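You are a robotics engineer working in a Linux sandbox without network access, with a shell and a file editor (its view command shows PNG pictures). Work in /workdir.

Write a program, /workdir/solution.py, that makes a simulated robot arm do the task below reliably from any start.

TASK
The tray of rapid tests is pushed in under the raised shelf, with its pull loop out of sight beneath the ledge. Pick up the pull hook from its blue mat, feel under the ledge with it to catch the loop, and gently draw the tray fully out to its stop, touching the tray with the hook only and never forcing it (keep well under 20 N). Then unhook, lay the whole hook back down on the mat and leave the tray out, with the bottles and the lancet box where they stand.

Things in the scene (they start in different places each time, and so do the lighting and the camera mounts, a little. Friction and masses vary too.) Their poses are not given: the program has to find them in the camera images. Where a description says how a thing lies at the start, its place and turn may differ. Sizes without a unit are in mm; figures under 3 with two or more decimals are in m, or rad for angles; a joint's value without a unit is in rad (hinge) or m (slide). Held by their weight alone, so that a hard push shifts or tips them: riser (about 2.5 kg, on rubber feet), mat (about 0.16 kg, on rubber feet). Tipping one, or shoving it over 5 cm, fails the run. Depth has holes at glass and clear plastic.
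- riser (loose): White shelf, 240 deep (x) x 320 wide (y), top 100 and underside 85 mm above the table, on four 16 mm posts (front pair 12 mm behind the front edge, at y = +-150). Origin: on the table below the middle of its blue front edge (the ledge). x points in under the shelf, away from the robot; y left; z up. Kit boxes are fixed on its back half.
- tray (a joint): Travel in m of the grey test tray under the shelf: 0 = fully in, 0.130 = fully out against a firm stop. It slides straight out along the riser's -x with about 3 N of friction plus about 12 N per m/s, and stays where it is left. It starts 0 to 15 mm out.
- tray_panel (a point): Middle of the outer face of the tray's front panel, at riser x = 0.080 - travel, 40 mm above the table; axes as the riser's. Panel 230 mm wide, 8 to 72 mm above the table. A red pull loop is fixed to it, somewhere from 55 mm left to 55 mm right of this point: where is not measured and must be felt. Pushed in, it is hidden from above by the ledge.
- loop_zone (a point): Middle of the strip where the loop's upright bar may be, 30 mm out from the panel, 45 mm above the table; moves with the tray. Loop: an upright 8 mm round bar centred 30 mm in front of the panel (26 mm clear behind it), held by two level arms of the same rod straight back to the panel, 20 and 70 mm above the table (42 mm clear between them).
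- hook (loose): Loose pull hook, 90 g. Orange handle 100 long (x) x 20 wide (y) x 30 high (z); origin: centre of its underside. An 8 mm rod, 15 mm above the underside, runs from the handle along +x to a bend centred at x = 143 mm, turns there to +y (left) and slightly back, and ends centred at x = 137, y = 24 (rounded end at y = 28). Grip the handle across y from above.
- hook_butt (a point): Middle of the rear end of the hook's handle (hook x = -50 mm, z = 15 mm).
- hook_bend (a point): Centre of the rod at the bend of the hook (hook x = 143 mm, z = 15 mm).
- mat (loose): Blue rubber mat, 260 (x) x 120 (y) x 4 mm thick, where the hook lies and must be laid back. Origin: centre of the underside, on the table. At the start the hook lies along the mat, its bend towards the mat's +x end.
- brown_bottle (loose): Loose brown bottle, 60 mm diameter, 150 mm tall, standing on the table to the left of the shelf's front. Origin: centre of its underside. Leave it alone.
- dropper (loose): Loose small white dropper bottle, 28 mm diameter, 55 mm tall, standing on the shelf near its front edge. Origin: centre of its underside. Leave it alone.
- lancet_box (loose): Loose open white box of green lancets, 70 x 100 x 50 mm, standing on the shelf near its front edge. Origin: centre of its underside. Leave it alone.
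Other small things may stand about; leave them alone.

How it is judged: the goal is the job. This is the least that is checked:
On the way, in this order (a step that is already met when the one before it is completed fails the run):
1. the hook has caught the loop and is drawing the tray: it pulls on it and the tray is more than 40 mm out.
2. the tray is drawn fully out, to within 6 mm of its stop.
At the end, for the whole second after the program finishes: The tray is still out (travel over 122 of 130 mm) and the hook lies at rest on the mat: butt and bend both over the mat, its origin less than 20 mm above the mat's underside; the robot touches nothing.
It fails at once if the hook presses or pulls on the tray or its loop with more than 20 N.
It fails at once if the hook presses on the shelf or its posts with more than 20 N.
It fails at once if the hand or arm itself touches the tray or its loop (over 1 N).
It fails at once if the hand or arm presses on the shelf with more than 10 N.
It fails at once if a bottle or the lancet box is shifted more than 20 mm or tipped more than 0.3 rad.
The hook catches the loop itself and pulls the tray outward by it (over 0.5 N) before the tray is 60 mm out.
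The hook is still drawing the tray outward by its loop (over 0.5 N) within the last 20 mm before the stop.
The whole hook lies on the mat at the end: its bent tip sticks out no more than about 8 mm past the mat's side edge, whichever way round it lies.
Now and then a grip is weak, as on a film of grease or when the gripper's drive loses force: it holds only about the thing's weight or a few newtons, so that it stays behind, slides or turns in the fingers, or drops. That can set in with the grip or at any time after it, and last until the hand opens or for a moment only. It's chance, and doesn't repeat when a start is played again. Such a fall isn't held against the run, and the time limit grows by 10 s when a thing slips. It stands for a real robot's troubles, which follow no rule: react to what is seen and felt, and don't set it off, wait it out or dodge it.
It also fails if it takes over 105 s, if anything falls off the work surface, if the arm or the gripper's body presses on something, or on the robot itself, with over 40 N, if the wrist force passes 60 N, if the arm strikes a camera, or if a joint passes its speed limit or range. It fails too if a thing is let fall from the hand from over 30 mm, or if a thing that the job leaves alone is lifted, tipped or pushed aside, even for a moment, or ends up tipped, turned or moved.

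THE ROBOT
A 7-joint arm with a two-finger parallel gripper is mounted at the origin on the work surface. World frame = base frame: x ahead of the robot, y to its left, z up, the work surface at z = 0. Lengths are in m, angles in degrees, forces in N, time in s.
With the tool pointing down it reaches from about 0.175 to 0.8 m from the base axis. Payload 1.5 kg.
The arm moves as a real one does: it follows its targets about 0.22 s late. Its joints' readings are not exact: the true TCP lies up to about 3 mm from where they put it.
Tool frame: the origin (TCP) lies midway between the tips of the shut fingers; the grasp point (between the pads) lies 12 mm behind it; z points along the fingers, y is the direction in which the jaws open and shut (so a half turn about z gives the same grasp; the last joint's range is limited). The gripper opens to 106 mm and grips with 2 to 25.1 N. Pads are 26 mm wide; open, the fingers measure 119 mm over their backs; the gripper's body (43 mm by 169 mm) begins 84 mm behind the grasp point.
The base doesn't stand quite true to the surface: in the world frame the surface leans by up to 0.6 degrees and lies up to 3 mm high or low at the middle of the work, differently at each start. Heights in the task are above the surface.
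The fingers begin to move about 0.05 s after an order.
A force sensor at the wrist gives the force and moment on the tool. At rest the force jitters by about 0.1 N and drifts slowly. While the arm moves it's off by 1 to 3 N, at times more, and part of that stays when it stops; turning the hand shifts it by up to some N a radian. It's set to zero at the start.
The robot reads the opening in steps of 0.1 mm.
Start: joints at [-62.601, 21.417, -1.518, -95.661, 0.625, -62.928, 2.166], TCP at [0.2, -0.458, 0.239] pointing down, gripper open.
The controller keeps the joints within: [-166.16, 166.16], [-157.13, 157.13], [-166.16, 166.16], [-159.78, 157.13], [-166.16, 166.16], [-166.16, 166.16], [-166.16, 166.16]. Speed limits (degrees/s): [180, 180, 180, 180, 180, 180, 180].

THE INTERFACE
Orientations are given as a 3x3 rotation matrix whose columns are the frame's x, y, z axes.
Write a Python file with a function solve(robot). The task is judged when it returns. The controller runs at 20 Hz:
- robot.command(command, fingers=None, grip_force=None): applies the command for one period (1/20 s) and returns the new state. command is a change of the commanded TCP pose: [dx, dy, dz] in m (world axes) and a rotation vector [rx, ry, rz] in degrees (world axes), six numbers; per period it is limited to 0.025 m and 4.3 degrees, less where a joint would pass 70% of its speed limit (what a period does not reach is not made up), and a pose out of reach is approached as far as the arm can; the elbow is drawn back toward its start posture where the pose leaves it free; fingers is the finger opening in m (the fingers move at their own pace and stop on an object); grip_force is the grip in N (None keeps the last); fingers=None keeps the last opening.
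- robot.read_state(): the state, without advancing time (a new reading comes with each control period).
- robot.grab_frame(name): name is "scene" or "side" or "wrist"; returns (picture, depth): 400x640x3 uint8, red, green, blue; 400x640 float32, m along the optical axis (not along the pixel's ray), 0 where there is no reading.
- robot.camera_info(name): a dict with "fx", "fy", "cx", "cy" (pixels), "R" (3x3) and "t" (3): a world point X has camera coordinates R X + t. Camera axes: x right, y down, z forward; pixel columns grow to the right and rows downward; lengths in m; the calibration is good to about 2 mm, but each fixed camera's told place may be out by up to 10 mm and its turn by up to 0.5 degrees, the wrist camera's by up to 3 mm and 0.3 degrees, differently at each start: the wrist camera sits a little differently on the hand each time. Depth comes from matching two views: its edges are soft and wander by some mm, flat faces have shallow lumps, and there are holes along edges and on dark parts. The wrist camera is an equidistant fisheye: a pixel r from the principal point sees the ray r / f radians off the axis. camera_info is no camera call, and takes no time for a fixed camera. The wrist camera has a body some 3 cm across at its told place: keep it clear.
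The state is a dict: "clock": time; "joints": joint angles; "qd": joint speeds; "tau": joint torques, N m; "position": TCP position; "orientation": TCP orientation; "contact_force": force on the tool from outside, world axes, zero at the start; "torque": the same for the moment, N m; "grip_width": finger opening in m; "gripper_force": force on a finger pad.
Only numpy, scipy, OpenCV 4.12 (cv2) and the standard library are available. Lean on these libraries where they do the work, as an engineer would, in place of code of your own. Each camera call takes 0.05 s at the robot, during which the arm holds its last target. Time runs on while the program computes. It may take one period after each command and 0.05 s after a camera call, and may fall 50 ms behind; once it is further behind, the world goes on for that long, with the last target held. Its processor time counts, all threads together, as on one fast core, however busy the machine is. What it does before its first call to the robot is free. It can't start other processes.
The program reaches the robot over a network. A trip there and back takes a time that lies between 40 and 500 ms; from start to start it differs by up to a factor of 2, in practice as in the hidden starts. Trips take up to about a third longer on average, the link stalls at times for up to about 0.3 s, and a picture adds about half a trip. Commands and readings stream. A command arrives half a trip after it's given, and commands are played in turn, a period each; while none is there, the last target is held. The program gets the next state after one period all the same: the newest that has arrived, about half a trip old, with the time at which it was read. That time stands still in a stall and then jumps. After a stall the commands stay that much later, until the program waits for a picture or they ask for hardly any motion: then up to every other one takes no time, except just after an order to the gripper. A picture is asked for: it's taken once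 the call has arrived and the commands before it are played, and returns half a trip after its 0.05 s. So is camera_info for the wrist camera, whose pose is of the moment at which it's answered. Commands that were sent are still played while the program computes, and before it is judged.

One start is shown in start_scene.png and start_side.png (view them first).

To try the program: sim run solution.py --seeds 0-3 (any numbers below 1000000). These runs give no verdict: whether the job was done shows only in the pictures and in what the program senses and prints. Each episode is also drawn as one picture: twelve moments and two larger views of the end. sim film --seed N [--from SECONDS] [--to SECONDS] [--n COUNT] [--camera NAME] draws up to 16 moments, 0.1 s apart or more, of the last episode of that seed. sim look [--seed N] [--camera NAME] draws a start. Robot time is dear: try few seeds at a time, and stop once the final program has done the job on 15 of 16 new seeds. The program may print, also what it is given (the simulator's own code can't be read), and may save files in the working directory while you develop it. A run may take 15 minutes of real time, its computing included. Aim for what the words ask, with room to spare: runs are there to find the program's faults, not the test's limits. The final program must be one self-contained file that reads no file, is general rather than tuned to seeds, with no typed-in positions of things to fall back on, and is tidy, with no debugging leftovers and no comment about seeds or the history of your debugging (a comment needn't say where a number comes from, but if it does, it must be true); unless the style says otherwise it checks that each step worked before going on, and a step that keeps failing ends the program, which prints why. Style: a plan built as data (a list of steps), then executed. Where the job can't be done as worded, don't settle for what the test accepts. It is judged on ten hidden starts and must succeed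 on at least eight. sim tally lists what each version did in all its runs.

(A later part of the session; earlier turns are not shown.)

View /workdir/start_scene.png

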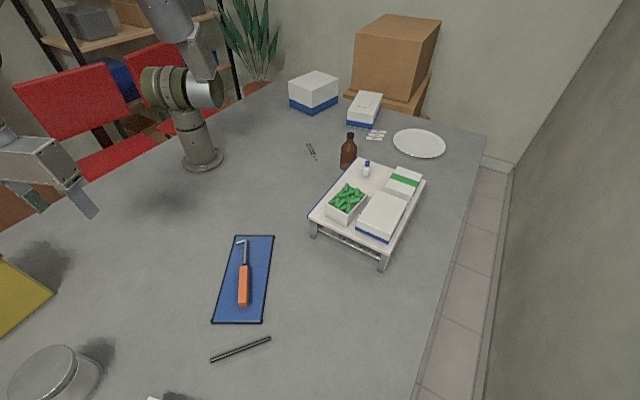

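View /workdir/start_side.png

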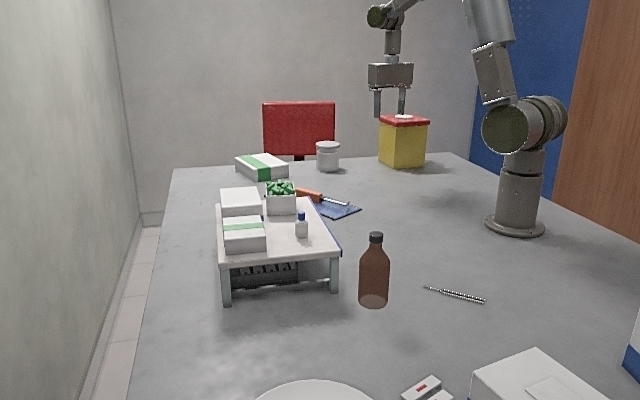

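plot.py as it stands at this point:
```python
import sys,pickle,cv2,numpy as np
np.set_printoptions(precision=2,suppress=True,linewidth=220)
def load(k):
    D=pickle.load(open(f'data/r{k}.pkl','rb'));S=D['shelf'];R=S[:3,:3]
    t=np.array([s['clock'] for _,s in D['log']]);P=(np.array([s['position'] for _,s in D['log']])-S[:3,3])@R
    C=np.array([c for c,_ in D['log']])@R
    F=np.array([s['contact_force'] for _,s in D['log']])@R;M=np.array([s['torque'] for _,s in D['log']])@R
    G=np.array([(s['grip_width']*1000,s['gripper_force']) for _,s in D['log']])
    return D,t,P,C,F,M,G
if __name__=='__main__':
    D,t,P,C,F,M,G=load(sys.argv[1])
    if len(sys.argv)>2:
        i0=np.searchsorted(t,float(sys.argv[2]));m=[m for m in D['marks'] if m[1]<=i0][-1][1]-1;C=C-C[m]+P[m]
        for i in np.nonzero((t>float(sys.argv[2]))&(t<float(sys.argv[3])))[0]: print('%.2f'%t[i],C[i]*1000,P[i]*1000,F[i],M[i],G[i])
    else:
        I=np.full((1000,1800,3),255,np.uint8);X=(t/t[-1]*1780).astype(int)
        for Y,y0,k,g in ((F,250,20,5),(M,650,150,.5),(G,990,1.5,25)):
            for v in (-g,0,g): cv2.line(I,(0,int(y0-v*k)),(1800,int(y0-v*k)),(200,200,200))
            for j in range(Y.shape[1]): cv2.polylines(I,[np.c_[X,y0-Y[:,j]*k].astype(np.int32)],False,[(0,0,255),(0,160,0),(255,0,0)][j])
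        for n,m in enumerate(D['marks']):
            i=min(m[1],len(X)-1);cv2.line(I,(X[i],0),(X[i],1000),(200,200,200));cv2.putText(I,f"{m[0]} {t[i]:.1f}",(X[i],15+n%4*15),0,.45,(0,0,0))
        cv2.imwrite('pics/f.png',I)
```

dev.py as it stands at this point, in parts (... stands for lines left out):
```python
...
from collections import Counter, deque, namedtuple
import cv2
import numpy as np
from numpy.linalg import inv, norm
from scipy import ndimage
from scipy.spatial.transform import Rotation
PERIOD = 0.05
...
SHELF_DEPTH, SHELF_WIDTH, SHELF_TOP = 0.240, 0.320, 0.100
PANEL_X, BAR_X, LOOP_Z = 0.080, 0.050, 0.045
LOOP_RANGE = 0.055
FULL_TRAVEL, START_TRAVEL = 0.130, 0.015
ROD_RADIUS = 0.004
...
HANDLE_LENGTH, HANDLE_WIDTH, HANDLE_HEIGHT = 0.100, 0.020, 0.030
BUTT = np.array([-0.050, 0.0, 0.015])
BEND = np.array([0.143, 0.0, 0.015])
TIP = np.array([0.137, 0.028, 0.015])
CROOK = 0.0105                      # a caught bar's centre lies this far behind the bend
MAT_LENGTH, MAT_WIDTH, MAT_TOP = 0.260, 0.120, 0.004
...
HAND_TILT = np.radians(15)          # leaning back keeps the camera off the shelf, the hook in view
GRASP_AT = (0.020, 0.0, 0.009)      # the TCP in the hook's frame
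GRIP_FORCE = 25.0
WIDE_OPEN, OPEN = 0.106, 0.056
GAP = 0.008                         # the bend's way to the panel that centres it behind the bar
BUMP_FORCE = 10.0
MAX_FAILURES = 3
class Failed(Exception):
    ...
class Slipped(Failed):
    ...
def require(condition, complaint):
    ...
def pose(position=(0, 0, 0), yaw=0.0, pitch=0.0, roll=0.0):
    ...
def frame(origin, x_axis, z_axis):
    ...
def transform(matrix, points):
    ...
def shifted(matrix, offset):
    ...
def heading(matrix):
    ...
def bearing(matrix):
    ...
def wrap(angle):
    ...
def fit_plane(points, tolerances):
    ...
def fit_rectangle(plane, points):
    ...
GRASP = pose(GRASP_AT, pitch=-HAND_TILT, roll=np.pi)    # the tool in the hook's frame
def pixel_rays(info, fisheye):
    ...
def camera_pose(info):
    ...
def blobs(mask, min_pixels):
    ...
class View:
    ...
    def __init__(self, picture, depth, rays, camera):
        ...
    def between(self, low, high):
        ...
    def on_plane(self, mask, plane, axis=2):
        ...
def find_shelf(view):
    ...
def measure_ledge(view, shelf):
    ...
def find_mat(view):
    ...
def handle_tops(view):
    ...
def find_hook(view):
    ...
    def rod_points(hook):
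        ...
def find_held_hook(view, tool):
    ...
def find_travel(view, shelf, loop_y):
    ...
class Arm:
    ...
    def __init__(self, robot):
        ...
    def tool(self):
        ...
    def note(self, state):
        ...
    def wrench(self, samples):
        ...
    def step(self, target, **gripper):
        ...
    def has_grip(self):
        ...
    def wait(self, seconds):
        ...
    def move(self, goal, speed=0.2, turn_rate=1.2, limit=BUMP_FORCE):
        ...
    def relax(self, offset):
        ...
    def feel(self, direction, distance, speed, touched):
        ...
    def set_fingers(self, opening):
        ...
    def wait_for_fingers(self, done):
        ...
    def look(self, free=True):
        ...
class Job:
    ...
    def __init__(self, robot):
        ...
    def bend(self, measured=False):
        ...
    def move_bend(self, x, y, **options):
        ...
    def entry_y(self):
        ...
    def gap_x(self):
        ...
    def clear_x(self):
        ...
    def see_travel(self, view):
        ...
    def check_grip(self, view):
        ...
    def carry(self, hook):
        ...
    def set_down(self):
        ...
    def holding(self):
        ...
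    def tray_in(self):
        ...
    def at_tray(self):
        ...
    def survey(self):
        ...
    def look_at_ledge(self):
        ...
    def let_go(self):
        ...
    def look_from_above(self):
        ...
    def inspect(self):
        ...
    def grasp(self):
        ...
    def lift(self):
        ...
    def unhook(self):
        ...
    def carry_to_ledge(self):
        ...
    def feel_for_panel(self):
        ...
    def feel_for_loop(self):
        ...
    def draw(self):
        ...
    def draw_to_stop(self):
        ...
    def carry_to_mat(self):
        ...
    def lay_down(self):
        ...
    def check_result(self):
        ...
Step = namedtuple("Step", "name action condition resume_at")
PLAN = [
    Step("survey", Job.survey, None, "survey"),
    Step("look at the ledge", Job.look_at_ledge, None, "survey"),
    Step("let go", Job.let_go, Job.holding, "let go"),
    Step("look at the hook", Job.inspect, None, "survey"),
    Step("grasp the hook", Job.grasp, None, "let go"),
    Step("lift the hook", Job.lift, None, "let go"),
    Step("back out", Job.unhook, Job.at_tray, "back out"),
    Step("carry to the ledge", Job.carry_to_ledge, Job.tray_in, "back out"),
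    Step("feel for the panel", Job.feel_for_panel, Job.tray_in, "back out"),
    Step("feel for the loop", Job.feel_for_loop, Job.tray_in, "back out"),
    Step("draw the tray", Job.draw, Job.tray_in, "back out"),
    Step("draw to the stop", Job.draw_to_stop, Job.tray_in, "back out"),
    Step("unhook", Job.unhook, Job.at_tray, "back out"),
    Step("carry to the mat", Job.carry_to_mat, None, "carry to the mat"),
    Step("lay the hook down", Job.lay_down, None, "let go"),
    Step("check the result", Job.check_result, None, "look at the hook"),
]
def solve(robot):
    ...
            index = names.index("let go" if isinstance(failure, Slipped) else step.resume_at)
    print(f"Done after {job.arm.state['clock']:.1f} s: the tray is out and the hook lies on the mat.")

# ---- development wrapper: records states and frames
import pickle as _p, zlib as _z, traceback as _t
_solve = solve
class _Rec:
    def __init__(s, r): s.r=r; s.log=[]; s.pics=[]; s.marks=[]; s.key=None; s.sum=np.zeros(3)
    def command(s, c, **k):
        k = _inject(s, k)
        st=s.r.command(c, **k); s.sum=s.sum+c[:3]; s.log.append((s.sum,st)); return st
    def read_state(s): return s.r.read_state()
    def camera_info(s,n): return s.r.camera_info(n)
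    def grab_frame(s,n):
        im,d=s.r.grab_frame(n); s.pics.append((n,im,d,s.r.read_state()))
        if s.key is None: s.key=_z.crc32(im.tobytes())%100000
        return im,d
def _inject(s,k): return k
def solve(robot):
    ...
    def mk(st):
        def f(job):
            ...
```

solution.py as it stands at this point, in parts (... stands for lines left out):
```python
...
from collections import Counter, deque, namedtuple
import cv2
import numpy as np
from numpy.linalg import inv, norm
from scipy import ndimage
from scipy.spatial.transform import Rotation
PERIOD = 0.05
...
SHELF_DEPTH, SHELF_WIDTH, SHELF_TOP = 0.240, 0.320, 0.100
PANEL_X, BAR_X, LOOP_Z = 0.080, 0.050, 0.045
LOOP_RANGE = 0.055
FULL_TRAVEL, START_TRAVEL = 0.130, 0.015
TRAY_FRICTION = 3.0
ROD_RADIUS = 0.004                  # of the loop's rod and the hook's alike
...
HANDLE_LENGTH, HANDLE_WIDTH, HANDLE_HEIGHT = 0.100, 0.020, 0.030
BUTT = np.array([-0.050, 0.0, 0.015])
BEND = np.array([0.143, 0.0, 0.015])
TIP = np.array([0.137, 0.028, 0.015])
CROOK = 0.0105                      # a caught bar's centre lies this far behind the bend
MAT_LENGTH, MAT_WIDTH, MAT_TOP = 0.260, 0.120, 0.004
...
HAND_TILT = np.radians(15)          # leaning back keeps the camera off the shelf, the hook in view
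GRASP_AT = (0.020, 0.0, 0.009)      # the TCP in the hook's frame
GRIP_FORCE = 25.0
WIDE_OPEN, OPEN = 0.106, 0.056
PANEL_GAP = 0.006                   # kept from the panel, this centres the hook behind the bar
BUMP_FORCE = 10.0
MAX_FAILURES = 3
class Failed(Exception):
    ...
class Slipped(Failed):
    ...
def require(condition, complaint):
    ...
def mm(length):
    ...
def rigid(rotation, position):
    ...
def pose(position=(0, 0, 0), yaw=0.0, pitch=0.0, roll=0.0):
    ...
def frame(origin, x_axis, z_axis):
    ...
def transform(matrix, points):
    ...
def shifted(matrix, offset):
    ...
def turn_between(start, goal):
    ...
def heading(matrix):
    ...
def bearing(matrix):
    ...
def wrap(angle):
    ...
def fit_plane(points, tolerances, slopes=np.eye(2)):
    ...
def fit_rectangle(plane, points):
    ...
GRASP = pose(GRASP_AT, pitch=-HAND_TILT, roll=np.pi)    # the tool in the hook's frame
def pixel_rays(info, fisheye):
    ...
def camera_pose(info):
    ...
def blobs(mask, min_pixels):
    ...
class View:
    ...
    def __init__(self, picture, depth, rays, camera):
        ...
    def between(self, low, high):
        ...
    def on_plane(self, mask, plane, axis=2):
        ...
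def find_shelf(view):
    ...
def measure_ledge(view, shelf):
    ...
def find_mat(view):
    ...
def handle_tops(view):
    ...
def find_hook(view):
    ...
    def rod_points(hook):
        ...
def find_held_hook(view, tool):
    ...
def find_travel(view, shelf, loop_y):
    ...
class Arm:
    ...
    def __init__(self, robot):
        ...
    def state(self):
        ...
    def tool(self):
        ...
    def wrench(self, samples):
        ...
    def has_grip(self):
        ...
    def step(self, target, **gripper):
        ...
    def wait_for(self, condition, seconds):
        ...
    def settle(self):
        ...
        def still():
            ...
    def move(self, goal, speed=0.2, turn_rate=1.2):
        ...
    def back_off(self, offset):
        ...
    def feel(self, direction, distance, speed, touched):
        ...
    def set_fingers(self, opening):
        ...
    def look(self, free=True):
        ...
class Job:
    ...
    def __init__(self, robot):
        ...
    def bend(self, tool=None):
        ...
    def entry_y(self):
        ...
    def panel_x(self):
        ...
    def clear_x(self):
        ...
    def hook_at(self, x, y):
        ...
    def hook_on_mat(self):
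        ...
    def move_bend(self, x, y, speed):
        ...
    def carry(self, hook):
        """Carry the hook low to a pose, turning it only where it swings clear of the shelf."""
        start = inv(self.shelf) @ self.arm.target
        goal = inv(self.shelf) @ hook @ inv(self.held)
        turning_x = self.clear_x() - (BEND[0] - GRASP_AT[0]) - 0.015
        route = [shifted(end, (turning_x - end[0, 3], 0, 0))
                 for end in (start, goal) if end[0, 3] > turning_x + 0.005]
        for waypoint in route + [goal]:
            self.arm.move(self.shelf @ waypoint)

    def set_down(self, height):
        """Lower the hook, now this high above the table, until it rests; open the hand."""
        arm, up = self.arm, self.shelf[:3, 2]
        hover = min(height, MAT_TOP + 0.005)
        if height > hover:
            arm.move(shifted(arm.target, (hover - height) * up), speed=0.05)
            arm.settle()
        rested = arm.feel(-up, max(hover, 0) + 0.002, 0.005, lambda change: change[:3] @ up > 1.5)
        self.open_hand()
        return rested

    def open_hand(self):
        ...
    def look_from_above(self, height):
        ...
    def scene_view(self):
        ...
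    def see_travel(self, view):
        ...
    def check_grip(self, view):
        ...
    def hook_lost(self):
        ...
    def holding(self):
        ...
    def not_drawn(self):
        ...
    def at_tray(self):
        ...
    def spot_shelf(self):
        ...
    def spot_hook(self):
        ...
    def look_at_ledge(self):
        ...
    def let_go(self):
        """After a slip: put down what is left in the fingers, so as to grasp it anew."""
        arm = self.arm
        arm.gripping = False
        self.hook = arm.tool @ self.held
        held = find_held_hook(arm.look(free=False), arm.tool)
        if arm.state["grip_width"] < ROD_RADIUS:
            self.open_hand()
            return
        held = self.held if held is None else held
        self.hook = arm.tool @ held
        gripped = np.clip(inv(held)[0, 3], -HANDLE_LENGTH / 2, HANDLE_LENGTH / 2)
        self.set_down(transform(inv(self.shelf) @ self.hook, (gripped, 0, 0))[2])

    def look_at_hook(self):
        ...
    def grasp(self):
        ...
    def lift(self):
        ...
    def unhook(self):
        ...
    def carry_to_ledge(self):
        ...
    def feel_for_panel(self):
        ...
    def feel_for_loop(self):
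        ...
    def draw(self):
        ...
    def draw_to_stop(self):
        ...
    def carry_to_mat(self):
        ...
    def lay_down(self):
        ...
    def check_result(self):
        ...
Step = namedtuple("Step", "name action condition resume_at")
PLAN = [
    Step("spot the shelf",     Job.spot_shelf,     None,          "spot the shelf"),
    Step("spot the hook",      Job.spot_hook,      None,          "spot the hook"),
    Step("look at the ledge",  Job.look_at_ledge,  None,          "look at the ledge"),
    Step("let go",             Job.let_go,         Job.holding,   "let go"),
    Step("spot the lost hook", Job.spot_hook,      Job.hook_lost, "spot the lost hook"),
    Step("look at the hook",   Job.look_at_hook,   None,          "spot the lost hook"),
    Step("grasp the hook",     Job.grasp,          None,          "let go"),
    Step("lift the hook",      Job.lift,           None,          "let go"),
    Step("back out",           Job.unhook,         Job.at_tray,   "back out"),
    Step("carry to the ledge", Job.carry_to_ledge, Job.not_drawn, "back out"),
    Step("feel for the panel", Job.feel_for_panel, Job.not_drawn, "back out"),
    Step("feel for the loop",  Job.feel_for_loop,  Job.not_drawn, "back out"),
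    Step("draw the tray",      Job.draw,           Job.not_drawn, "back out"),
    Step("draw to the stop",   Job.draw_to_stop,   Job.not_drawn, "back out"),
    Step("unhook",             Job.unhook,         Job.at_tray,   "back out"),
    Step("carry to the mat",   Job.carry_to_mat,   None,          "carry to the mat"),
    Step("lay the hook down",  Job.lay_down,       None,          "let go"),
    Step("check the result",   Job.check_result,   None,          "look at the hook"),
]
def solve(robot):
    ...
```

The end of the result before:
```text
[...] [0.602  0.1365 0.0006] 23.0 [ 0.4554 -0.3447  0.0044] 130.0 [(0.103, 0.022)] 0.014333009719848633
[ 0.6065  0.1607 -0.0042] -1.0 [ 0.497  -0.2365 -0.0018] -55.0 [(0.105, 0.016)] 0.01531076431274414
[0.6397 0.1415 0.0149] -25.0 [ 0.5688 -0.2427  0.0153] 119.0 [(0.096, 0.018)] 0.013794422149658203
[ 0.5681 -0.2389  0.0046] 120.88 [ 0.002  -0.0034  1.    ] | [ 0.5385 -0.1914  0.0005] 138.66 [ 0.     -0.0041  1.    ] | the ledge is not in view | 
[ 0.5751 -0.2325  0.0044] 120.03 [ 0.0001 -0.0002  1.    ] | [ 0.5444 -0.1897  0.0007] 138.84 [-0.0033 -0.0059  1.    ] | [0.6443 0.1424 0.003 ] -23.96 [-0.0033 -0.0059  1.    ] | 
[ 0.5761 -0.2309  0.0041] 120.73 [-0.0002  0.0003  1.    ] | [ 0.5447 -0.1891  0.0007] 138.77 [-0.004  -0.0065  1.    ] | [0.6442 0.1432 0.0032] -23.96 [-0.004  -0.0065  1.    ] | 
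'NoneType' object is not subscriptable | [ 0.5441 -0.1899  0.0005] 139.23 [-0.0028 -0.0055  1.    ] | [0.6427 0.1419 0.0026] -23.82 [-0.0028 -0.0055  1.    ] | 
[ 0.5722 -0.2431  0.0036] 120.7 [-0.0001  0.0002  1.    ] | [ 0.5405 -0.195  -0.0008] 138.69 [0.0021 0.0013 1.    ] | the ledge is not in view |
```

```bash
cd /workdir; cat solution.py wrap.txt > dev.py; sim run dev.py --seeds 1-4 | grep -v ': done'
```

```text
seed 1: ran (54.98 s, 0.05 s of it while the program computed)
  peaks (forces smoothed over 0.04 s; joint_speed as a share of its limit): {'wrist_N': 7.0, 'joint_speed': 0.25}
  printed:
     23.1 s  feel for the panel: the tray is 3 mm out
     29.8 s  feel for the loop: the loop is at y = -13 mm
     40.1 s  draw to the stop: the stop is at 129 mm
     43.8 s  unhook: the tray stands 130 mm out
     53.6 s  check the result: the hook lies 33 mm inside the mat's edge
    Finished: the tray is out and the hook is back on its mat.
    key 36838 | draw the tray 4.7, draw to the stop 7.2, lay the hook down 7.6 | q [ -63.    7.  -23. -136.  -26.  -63.    2.] [ 36.  48.  10. -96.  16.  -2.  51.]
seed 2: ran (60.68 s, 0.06 s of it while the program computed)
  peaks (forces smoothed over 0.04 s; joint_speed as a share of its limit): {'wrist_N': 8.43, 'joint_speed': 0.57}
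  printed:
     25.8 s  feel for the panel: the tray is 5 mm out
     35.4 s  feel for the loop: the loop is at y = 26 mm
     45.9 s  draw to the stop: the stop is at 128 mm
     49.6 s  unhook: the tray stands 130 mm out
     59.3 s  check the result: the hook lies 33 mm inside the mat's edge
    Finished: the tray is out and the hook is back on its mat.
    key 13705 | draw the tray 4.4, draw to the stop 7.5, lay the hook down 8.8 | q [ -63.   10.  -30. -148.  -26.  -82. -155.] [ 49.  55.  26. -70.  55.  11.  66.]
seed 3: ran (56.23 s, 0.07 s of it while the program computed)
  peaks (forces smoothed over 0.04 s; joint_speed as a share of its limit): {'wrist_N': 13.44, 'joint_speed': 0.33}
  printed:
     22.7 s  feel for the panel: the tray is 0 mm out
     30.2 s  feel for the loop: the loop is at y = -8 mm
     41.9 s  draw to the stop: the stop is at 129 mm
     46.0 s  unhook: the tray stands 130 mm out
     54.7 s  check the result: the hook lies 33 mm inside the mat's edge
    Finished: the tray is out and the hook is back on its mat.
    key 4124 | feel for the loop 6.0, draw the tray 4.2, draw to the stop 8.3, lay the hook down 13.2 | q [ -63.    9.  -30. -140.  -14.  -63.  -44.] [  5.  46.  17. -96.  35.  -1.  45.]
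seed 4: ran (58.89 s, 0.05 s of it while the program computed)
  peaks (forces smoothed over 0.04 s; joint_speed as a share of its limit): {'wrist_N': 9.76, 'joint_speed': 0.54}
  printed:
     25.4 s  feel for the panel: the tray is 7 mm out
     32.3 s  feel for the loop: the loop is at y = -15 mm
     43.8 s  draw to the stop: the stop is at 128 mm
     47.9 s  unhook: the tray stands 130 mm out
     57.4 s  check the result: the hook lies 33 mm inside the mat's edge
    Finished: the tray is out and the hook is back on its mat.
    key 39999 | feel for the loop 6.4, draw the tray 4.7, draw to the stop 8.1, lay the hook down 10.6 | q [ -63.   11.  -18. -137.  -17.  -84. -150.] [ 12.  56.  25. -66.  43.  -1.  29.]
seed 1 drawn, picture: /workdir/pics/film_21_1.png
seed 2 drawn, picture: /workdir/pics/film_21_2.png
seed 3 drawn, picture: /workdir/pics/film_21_3.png
seed 4 drawn, picture: /workdir/pics/film_21_4.png
4 run
```

View /workdir/pics/film_21_2.png

```bash
cd /workdir; cat > t3.py <<'E'
import sys
from plot import *
from solution import *
D,t,P,C,F,M,G=load(sys.argv[1])
for i in range(0,len(t),int(sys.argv[2]) if len(sys.argv)>2 else 20):
    s=D['log'][i][1];R=D['shelf'][:3,:3].T@s['orientation']
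    print('%.1f'%t[i],[m[0] for m in D['marks'] if m[1]<=i][-1].ljust(20),(P[i]*1000).round(),((P[i]-C[i]-P[0])*1000).round(),Rotation.from_matrix(R).as_euler('ZYX',degrees=True).round(1),s['joints'].round(),'r %.2f'%np.hypot(*s['position'][:2]),F[i].round(1))
E
python3 t3.py 13705
```

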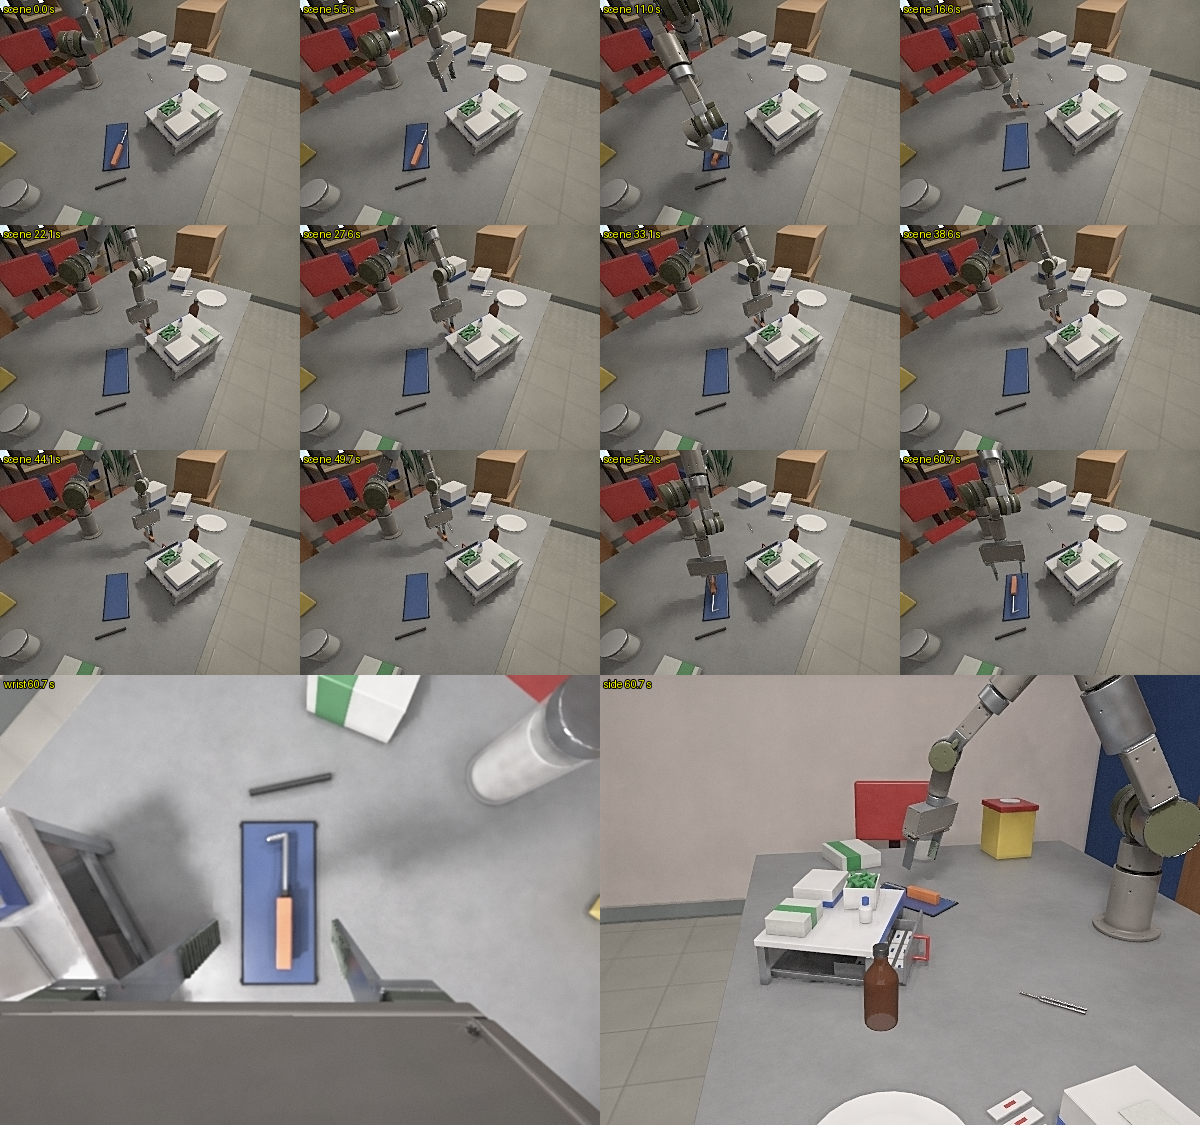

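```text
0.6 look at the ledge    [-193. -614.  236.] [-0. -3.  1.] [-45.2   0.8 179.8] [-63.  22.  -1. -96.   1. -63.   2.] r 0.50 [0.  0.  0.1]
1.6 look at the ledge    [-166. -417.  200.] [ -11. -115.   29.] [-31.4  -4.8 179.7] [ -40.   11.    1. -118.   -2.  -46.   15.] r 0.41 [-0.5  0.5  0.1]
2.6 look at the ledge    [-126.  -83.  129.] [ -10. -101.   26.] [ -7.7 -13.  179.6] [   7.   19.    5. -124.  -22.  -28.   59.] r 0.46 [-0.2  0.2  1.1]
3.8 look at the hook     [-113.   23.  107.] [ 2. -3.  4.] [ -0.5 -15.7 179.7] [  23.   28.   -2. -116.  -23.  -26.   63.] r 0.52 [0.  0.1 0.1]
4.8 look at the hook     [-111.   20.  189.] [-16.  34.   4.] [  1.3 -15.7 179.7] [  22.   20.   -1. -111.  -16.  -38.   52.] r 0.52 [ 0.1  1.  -0.3]
5.8 look at the hook     [ -46. -118.  191.] [-22.  45.   6.] [ 47.8 -15.  179.8] [ -18.   17.   13. -111.    6.  -39.  -37.] r 0.52 [ 0.   0.4 -0.9]
6.8 look at the hook     [  26. -265.  190.] [-22.  46.   5.] [  99.2  -14.9 -179.8] [ -42.   31.   22.  -89.    4.  -65. -102.] r 0.57 [0.8 1.2 0.8]
7.8 look at the hook     [  69. -355.  191.] [ 2. -3.  6.] [ 130.3  -14.9 -179.7] [ -46.   41.   25.  -70.   -5.  -82. -133.] r 0.62 [-0.4 -0.  -0.1]
9.1 grasp the hook       [  72. -360.  117.] [ 0.  0. 62.] [ 131.8  -15.  -179.8] [ -43.   47.   20.  -72.   -4.  -75. -137.] r 0.62 [-0.2 -0.4  0.4]
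10.1 grasp the hook       [  75. -364.   24.] [ 2. -3. 20.] [ 133.   -14.9 -179.8] [ -41.   54.   16.  -73.   -4.  -66. -140.] r 0.63 [-0.2  0.1  0.5]
11.1 grasp the hook       [  75. -364.   11.] [ 2. -3.  6.] [ 133.   -14.9 -179.8] [ -40.   55.   14.  -73.   -3.  -65. -141.] r 0.63 [-0.2 -0.  -0. ]
12.1 lift the hook        [  75. -364.   11.] [ 2. -3. -7.] [ 133.   -15.  -179.8] [ -40.   55.   13.  -72.   -2.  -65. -142.] r 0.63 [ 0.  -0.1 -0.8]
13.1 lift the hook        [  75. -364.   39.] [ 2. -3.  6.] [ 133.1  -15.  -180. ] [ -39.   53.   13.  -72.   -1.  -68. -142.] r 0.63 [-0.3  0.1 -0.9]
14.3 carry to the ledge   [ -31. -364.   40.] [70. -3.  7.] [133.3 -14.8 179.9] [ -40.   44.    8.  -93.    3.  -56. -148.] r 0.52 [-0.   0.6 -1.5]
15.3 carry to the ledge   [-161. -352.   39.] [  3. -37.   6.] [126.7 -14.9 179.9] [ -41.   35.    4. -114.   10.  -43. -151.] r 0.39 [-0.6 -0.2 -0.5]
16.3 carry to the ledge   [-161. -246.   40.] [  4. -39.   7.] [ 75.  -14.9 179.8] [ -28.   30.   -1. -125.   36.  -27. -115.] r 0.38 [ 0.1  0.5 -0.9]
17.3 carry to the ledge   [-164. -138.   40.] [  1. -37.   6.] [  21.6  -14.8 -179.7] [   9.   32.  -15. -127.   54.  -11.  -56.] r 0.40 [-0.   0.5 -0.6]
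18.3 carry to the ledge   [-149.  -95.   39.] [ 1. -3.  6.] [   0.  -15. -180.] [  31.   40.  -29. -120.   46.  -14.  -13.] r 0.43 [ 0.   0.4 -0.7]
19.5 feel for the panel   [-132.  -95.   40.] [-34.  -3.   6.] [   0.   -15.1 -180. ] [  27.   39.  -25. -120.   37.  -13.   -5.] r 0.45 [-0.1  0.1 -1. ]
20.5 feel for the panel   [-72. -95.  39.] [ 0. -4.  5.] [  0.  -15.  179.9] [  20.   41.  -21. -113.   26.  -16.    2.] r 0.50 [-0.   0.1 -1.2]
21.5 feel for the panel   [-68. -95.  40.] [-2. -3.  6.] [   0.   -15.1 -180. ] [  18.   40.  -19. -113.   20.  -15.    8.] r 0.50 [-0.   0.2 -0.9]
22.5 feel for the panel   [-61. -95.  39.] [-2. -3.  6.] [   0.   -15.1 -180. ] [  17.   40.  -17. -113.   16.  -15.   12.] r 0.51 [-0.  -0.1 -1. ]
23.5 feel for the panel   [-55. -95.  39.] [ 5. -4.  6.] [  0.  -14.9 179.9] [  15.   39.  -15. -113.   12.  -15.   14.] r 0.52 [-3.3  0.2 -0.2]
24.5 feel for the panel   [-58. -95.  39.] [ 2. -3.  6.] [   0.1  -15.2 -180. ] [  15.   39.  -14. -114.   10.  -14.   17.] r 0.51 [ 0.  -0.  -0.7]
25.9 feel for the loop    [-58. -95.  40.] [ 2. -5.  6.] [   0.   -15.1 -180. ] [  14.   39.  -14. -114.    8.  -14.   18.] r 0.51 [ 0.2  0.  -0.8]
26.9 feel for the loop    [-58. -83.  39.] [ 2. -8.  6.] [   0.   -15.1 -180. ] [  16.   39.  -14. -114.    7.  -15.   21.] r 0.52 [-0.2 -0.1 -0.9]
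27.9 feel for the loop    [-58. -69.  40.] [ 2. -8.  6.] [   0.   -15.1 -180. ] [  18.   39.  -14. -113.    6.  -15.   23.] r 0.52 [-0.1  0.  -1. ]
28.9 feel for the loop    [-58. -55.  40.] [ 2. -8.  6.] [   0.   -15.1 -180. ] [  19.   40.  -14. -112.    5.  -16.   26.] r 0.53 [-0.1  0.2 -0.9]
29.9 feel for the loop    [-58. -41.  40.] [ 2. -8.  6.] [   0.   -15.1 -180. ] [  21.   40.  -14. -111.    4.  -17.   28.] r 0.53 [-0.2 -0.3 -1.2]
30.9 feel for the loop    [-58. -27.  40.] [ 2. -8.  6.] [   0.   -15.1 -180. ] [  22.   41.  -14. -110.    4.  -17.   30.] r 0.54 [ 0.  -0.2 -0.9]
31.9 feel for the loop    [-58. -14.  40.] [ 2. -8.  6.] [   0.   -15.1 -180. ] [  23.   41.  -14. -109.    3.  -18.   33.] r 0.55 [-0.1  0.1 -0.9]
32.9 feel for the loop    [-58.   0.  40.] [ 2. -8.  6.] [  -0.   -15.1 -180. ] [  25.   42.  -14. -108.    2.  -19.   35.] r 0.55 [-0.3 -0.2 -0.9]
33.9 feel for the loop    [-58.  14.  40.] [ 2. -8.  6.] [   0.   -15.1 -180. ] [  26.   42.  -14. -106.    1.  -20.   37.] r 0.56 [-0.3 -0.2 -1.1]
34.9 feel for the loop    [-58.  19.  39.] [ 2. -1.  6.] [   0.2  -15.1 -180. ] [  26.   42.  -14. -106.    0.  -20.   38.] r 0.56 [-0.1 -1.7 -1.3]
36.2 draw the tray        [-70.  18.  41.] [16. -2.  7.] [   0.1  -15.5 -179.8] [  27.   41.  -14. -108.   -0.  -19.   39.] r 0.55 [ 3.5  1.2 -0.7]
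37.2 draw the tray        [-106.   16.   40.] [ 4. -3.  6.] [  0.  -15.1 180. ] [  31.   40.  -16. -112.    1.  -17.   41.] r 0.52 [ 3.   1.6 -0.8]
38.5 draw the tray        [-115.   16.   40.] [13. -4.  6.] [  0.  -15.1 180. ] [  32.   40.  -16. -113.    1.  -16.   42.] r 0.51 [ 3.4  1.3 -1.8]
39.5 draw the tray        [-147.   16.   40.] [ 3. -3.  6.] [   0.   -15.1 -180. ] [  37.   39.  -18. -117.    2.  -14.   44.] r 0.49 [ 3.   1.  -0.8]
40.7 draw the tray        [-154.   16.   40.] [13. -3.  6.] [   0.   -15.1 -180. ] [  38.   39.  -18. -118.    2.  -14.   44.] r 0.48 [ 3.5  1.7 -0.9]
41.7 draw the tray        [-183.   16.   39.] [ 2. -4.  6.] [ -0. -15. 180.] [  42.   38.  -19. -121.    3.  -12.   46.] r 0.46 [ 2.9  1.4 -0.6]
43.0 draw to the stop     [-185.   16.   39.] [ 3. -3.  6.] [  -0.  -15. -180.] [  42.   38.  -20. -121.    3.  -12.   46.] r 0.46 [ 3.   0.9 -0.7]
44.0 draw to the stop     [-189.   16.   40.] [ 3. -3.  6.] [  -0.   -15.1 -180. ] [  43.   38.  -20. -121.    3.  -12.   46.] r 0.45 [ 3.3  0.9 -0.8]
45.0 draw to the stop     [-191.   17.   40.] [ 5. -3.  6.] [  -0.1  -15.2 -179.9] [  43.   38.  -20. -122.    3.  -12.   47.] r 0.45 [ 5.9  0.8 -1.5]
46.2 unhook               [-188.   17.   40.] [-3. -4.  6.] [ -0. -15. 180.] [  43.   38.  -20. -121.    3.  -12.   46.] r 0.45 [ 0.   0.2 -0.9]
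47.2 unhook               [-181.    3.   40.] [2. 9. 6.] [  0.  -15.2 180. ] [  40.   38.  -19. -122.    3.  -11.   45.] r 0.45 [-0.2  0.3 -1.2]
48.2 unhook               [-181.  -14.   39.] [ 6. -3.  6.] [   0.   -15.1 -180. ] [  38.   37.  -19. -124.    3.  -10.   43.] r 0.44 [-0.1  0.3 -1.1]
49.2 unhook               [-225.  -14.   40.] [ 3. -3.  6.] [   0.   -15.2 -180. ] [  46.   36.  -21. -128.    6.   -8.   45.] r 0.41 [-0.1  0.3 -0.9]
50.4 carry to the mat     [-242.  -23.   39.] [ 2. 52.  6.] [  -0.7  -15.2 -179.9] [  48.   36.  -22. -130.    7.   -6.   46.] r 0.39 [-0.1  0.8 -0.9]
51.4 carry to the mat     [-241. -210.   39.] [ 4. 60.  7.] [ -16.9  -15.3 -179.9] [  18.   31.  -18. -145.    5.    7.   37.] r 0.31 [ 0.2  0.1 -0.5]
52.4 carry to the mat     [-227. -347.   37.] [-57.  -3.   7.] [ -28.5  -15.2 -179.9] [ -16.   29.  -12. -145.   -2.    8.   25.] r 0.33 [-0.4 -0.3 -1.9]
53.4 carry to the mat     [ -38. -347.   36.] [-32.  -3.   5.] [ -28.5  -15.  -179.9] [ -16.   38.  -10. -116.    0.  -13.   26.] r 0.51 [ 0.3  0.5 -1. ]
54.7 lay the hook down    [  -4. -347.   37.] [ 2. -3. 12.] [ -28.5  -15.1 -179.9] [ -17.   40.  -10. -111.    1.  -16.   26.] r 0.55 [ 0.1  0.  -0.9]
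55.7 lay the hook down    [  -4. -347.   16.] [ 2. -3.  6.] [ -28.5  -15.1 -179.9] [ -17.   42.  -10. -111.    2.  -14.   25.] r 0.55 [-0.1  0.1 -1. ]
56.7 lay the hook down    [  -4. -347.   13.] [ 2. -3.  7.] [ -28.5  -15.1 -179.9] [ -17.   43.  -10. -111.    2.  -13.   24.] r 0.55 [-0.1  0.2 -1. ]
57.7 check the result     [  -5. -347.   21.] [  1.  -4. -57.] [ -28.5  -15.  -180. ] [ -16.   42.  -11. -110.    3.  -14.   24.] r 0.55 [ 0.3  0.  -0.4]
58.7 check the result     [  -4. -347.  111.] [ 2. -4.  6.] [-28.4 -15.  179.7] [ -15.   32.  -12. -108.    0.  -27.   25.] r 0.55 [-0.1  0.3  0. ]
```

```bash
cd /workdir; python3 - <<'E'
s=open('solution.py').read()
def rep(a,b):
    global s
    assert s.count(a)==1,a
    s=s.replace(a,b)
rep('''        """Carry the hook low to a pose, turning it only where it swings clear of the shelf."""''',
'''        """Carry the hook low to a pose, round the shelf's right front corner.

        It is turned only in front of the shelf, far enough out to swing clear.
        """''')
rep('''        turning_x = self.clear_x() - (BEND[0] - GRASP_AT[0]) - 0.015
        route = [shifted(end, (turning_x - end[0, 3], 0, 0))
                 for end in (start, goal) if end[0, 3] > turning_x + 0.005]
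''','''        swing = BEND[0] + ROD_RADIUS - GRASP_AT[0]
        turning_x = min(0.0, PANEL_X - self.travel) - swing - 0.02
        corner_y = -SHELF_WIDTH / 2 - 0.06
        route = [rigid(end[:3, :3], (turning_x, max(end[1, 3], corner_y), end[2, 3]))
                 for end in (start, goal) if end[0, 3] > turning_x + 0.007]
''')
rep("+ 0.002, 0.005, lambda","+ 0.002, 0.004, lambda")
rep('''        rested = arm.feel(-up''','''        arm.feel(-up''')
rep('''        self.open_hand()
        return rested
''','''        self.open_hand()
''')
open('solution.py','w').write(s)
w=open('wrap.txt').read()
w=w.replace("def _inject(s,k): return k\n","""_FAULTS={}
def _inject(s,k):
    if k.get('fingers',0)>0: s.weak=False
    for f in _FAULTS.get(s.key,[]):
        m=s.marks[-1]
        if f[0]==m[0] and len(s.log)-m[1]>=f[1]*20 and f not in s.fired:
            s.fired.append(f); print('   >>> injected',f)
            if f[2]=='drop': s.n=6; return dict(fingers=.028)
            s.weak=f[2]; s.n=int(f[3]*20) if len(f)>3 else 0; return dict(k,grip_force=2.)
    if s.n:
        s.n-=1
        if k.get('fingers',0)>0: s.n=0
        elif s.n==0:
            s.weak=False; return dict(fingers=0.,grip_force=25.)
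    if s.weak and 'grip_force' in k: k=dict(k,grip_force=2.)
    return k
""").replace("s.key=None; s.sum","s.key=None; s.fired=[]; s.weak=False; s.n=0; s.lag=0; s.sum")
w=w.replace("s.log.append((s.sum,st)); return st","s.log.append((s.sum,st)); s.lag=12 if s.weak=='grease' else max(0,s.lag-1); return s.fake(st)\n    def fake(s,st): return dict(st,gripper_force=25.) if s.lag and .015<st['grip_width']<.025 else st")
w=w.replace("def read_state(s): return s.r.read_state()","def read_state(s): return s.fake(s.r.read_state())")
open('wrap.txt','w').write(w)
E
cat solution.py wrap.txt > dev.py; cat >> dev.py <<'E'
_FAULTS={21936:[('draw the tray',2.6,'drop')],36838:[('feel for the loop',2,'grease')],13705:[('carry to the ledge',2.5,'drop'),('draw to the stop',.5,'grease')],4124:[('lift the hook',0,'grease'),('carry to the mat',1,'drive')]}
E
sim run dev.py --seeds 0-3 | cut -c1-250
```

```text
seed 0: ran (84.61 s, 0.11 s of it while the program computed)
  peaks (forces smoothed over 0.04 s; joint_speed as a share of its limit): {'wrist_N': 13.83, 'joint_speed': 0.53}
  printed:
      0.1 s  spot the shelf: done
      0.1 s  spot the hook: done
      4.2 s  look at the ledge: done
      8.8 s  look at the hook: done
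     12.3 s  grasp the hook: done
     14.0 s  lift the hook: done
     19.4 s  carry to the ledge: done
     25.4 s  feel for the panel: the tray is 10 mm out
     36.7 s  feel for the loop: the loop is at y = 43 mm
       >>> injected ('draw the tray', 2.6, 'drop')
     39.8 s  draw the tray: FAILED, the grip went to 0 N at an opening of 20 mm
     41.0 s  let go: done
     42.8 s  look at the hook: done
     46.0 s  grasp the hook: done
     47.5 s  lift the hook: done
     51.3 s  back out: done
     52.5 s  carry to the ledge: done
     57.5 s  feel for the panel: the tray is 48 mm out
     61.2 s  feel for the loop: the loop is at y = 43 mm
     65.9 s  draw the tray: done
     69.5 s  draw to the stop: the stop is at 128 mm
     73.3 s  unhook: the tray stands 129 mm out
     77.4 s  carry to the mat: done
     80.9 s  lay the hook down: done
     83.1 s  check the result: the hook lies 33 mm inside the mat's edge
    Finished: the tray is out and the hook is back on its mat.
    key 21936 | feel for the loop 6.1, draw the tray 4.4, feel for the loop 4.3, draw the tray 4.3, draw to the stop 7.6, lay the hook down 14.6 | q [ -63.    9.  -37. -131.  -28.  -81. -143.] [ 52.  53.  29. -74.  46.  -7.  77.]
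seed 1: ran (86.03 s, 0.07 s of it while the program computed)
  peaks (forces smoothed over 0.04 s; joint_speed as a share of its limit): {'wrist_N': 7.08, 'joint_speed': 0.25}
  printed:
      0.1 s  spot the shelf: done
      0.1 s  spot the hook: done
      3.9 s  look at the ledge: done
      7.4 s  look at the hook: done
     10.9 s  grasp the hook: done
     12.4 s  lift the hook: done
     15.8 s  carry to the ledge: done
     22.7 s  feel for the panel: the tray is 3 mm out
       >>> injected ('feel for the loop', 2, 'grease')
     30.0 s  feel for the loop: the loop is at y = -5 mm
     37.0 s  draw the tray: done
     42.9 s  draw to the stop: FAILED, the hook moved in the fingers: 9 mm forward, its handle -2 mm and its bend -0 mm up
     47.2 s  let go: done
     49.1 s  look at the hook: done
     52.2 s  grasp the hook: done
     53.7 s  lift the hook: done
     57.3 s  back out: done
     58.4 s  carry to the ledge: done
     63.6 s  feel for the panel: the tray is 126 mm out
     66.9 s  feel for the loop: the loop is at y = -11 mm
     66.9 s  draw the tray: done
     71.6 s  draw to the stop: the stop is at 129 mm
     75.3 s  unhook: the tray stands 130 mm out
     79.1 s  carry to the mat: done
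     82.8 s  lay the hook down: done
     84.6 s  check the result: the hook lies 33 mm inside the mat's edge
    Finished: the tray is out and the hook is back on its mat.
    key 36838 | draw the tray 4.1, draw to the stop 4.1, let go 5.4, feel for the loop 4.0, draw to the stop 7.4, lay the hook down 6.1 | q [ -63.    7.  -33. -132.  -26.  -63.    2.] [ 41.  48.  10. -96.  24.   2.  55.]
seed 2: ran (98.8 s, 0.08 s of it while the program computed)
  peaks (forces smoothed over 0.04 s; joint_speed as a share of its limit): {'wrist_N': 7.29, 'joint_speed': 0.57}
  printed:
      0.1 s  spot the shelf: done
      0.1 s  spot the hook: done
      3.8 s  look at the ledge: done
      8.2 s  look at the hook: done
     11.7 s  grasp the hook: done
     13.3 s  lift the hook: done
       >>> injected ('carry to the ledge', 2.5, 'drop')
     16.0 s  carry to the ledge: FAILED, the grip went to 0 N at an opening of 21 mm
     17.5 s  let go: done
     19.6 s  look at the hook: done
     22.6 s  grasp the hook: done
     24.2 s  lift the hook: done
     27.2 s  carry to the ledge: done
     33.7 s  feel for the panel: the tray is 6 mm out
     43.5 s  feel for the loop: the loop is at y = 26 mm
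     50.2 s  draw the tray: done
       >>> injected ('draw to the stop', 0.5, 'grease')
     55.8 s  draw to the stop: FAILED, the hook moved in the fingers: 11 mm forward, its handle -1 mm and its bend 0 mm up
     60.0 s  let go: done
     62.1 s  look at the hook: done
     65.3 s  grasp the hook: done
     66.8 s  lift the hook: done
     70.5 s  back out: done
     71.6 s  carry to the ledge: done
     76.5 s  feel for the panel: the tray is 127 mm out
     80.3 s  feel for the loop: the loop is at y = 27 mm
     80.3 s  draw the tray: done
     84.9 s  draw to the stop: the stop is at 128 mm
     88.6 s  unhook: the tray stands 130 mm out
     92.4 s  carry to the mat: done
     95.3 s  lay the hook down: done
     97.4 s  check the result: the hook lies 33 mm inside the mat's edge
    Finished: the tray is out and the hook is back on its mat.
    key 13705 | lift the hook 5.1, feel for the loop 5.3, draw the tray 4.3, draw to the stop 4.0, let go 6.1, draw to the stop 7.5, lay the hook down 5.7 | q [ -63.   10.  -29. -137.  -26.  -82. -142.] [ 48.  55.  26. -70.  51.  -1.  66.]
seed 3: ran (100.42 s, 0.07 s of it while the program computed)
  peaks (forces smoothed over 0.04 s; joint_speed as a share of its limit): {'wrist_N': 13.66, 'joint_speed': 0.33}
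  printed:
      0.1 s  spot the shelf: done
      0.1 s  spot the hook: done
      4.3 s  look at the ledge: done
      7.8 s  look at the hook: done
     11.6 s  grasp the hook: done
       >>> injected ('lift the hook', 0, 'grease')
     13.4 s  lift the hook: done
     16.1 s  carry to the ledge: done
     22.6 s  feel for the panel: the tray is 0 mm out
     31.0 s  feel for the loop: the loop is at y = 6 mm
     38.8 s  draw the tray: done
     44.8 s  draw to the stop: FAILED, the hook moved in the fingers: 9 mm forward, its handle -2 mm and its bend -1 mm up
     49.2 s  let go: done
     51.5 s  look at the hook: done
     54.7 s  grasp the hook: done
     56.5 s  lift the hook: done
     60.3 s  back out: done
     61.6 s  carry to the ledge: done
     66.2 s  feel for the panel: the tray is 131 mm out
     69.5 s  feel for the loop: the loop is at y = -6 mm
     69.5 s  draw the tray: done
     73.6 s  draw to the stop: the stop is at 128 mm
     77.7 s  unhook: the tray stands 130 mm out
       >>> injected ('carry to the mat', 1, 'drive')
     78.9 s  carry to the mat: FAILED, the grip went to 2 N at an opening of 20 mm
     84.1 s  let go: done
     86.8 s  look at the hook: done
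     90.0 s  grasp the hook: done
     91.8 s  lift the hook: done
     93.2 s  carry to the mat: done
     96.8 s  lay the hook down: done
     98.9 s  check the result: the hook lies 33 mm inside the mat's edge
    Finished: the tray is out and the hook is back on its mat.
    key 4124 | let go 4.5, feel for the panel 5.5, feel for the loop 6.9, draw to the stop 7.6, let go 7.4, lay the hook down 13.4 | q [ -63.    9.  -28. -139.  -14.  -63.  -43.] [  7.  44.  17. -96.  33.   9.  47.]
seed 0 drawn, picture: /workdir/pics/film_25_0.png
seed 1 drawn, picture: /workdir/pics/film_25_1.png
seed 2 drawn, picture: /workdir/pics/film_25_2.png
seed 3 drawn, picture: /workdir/pics/film_25_3.png
4 run
```

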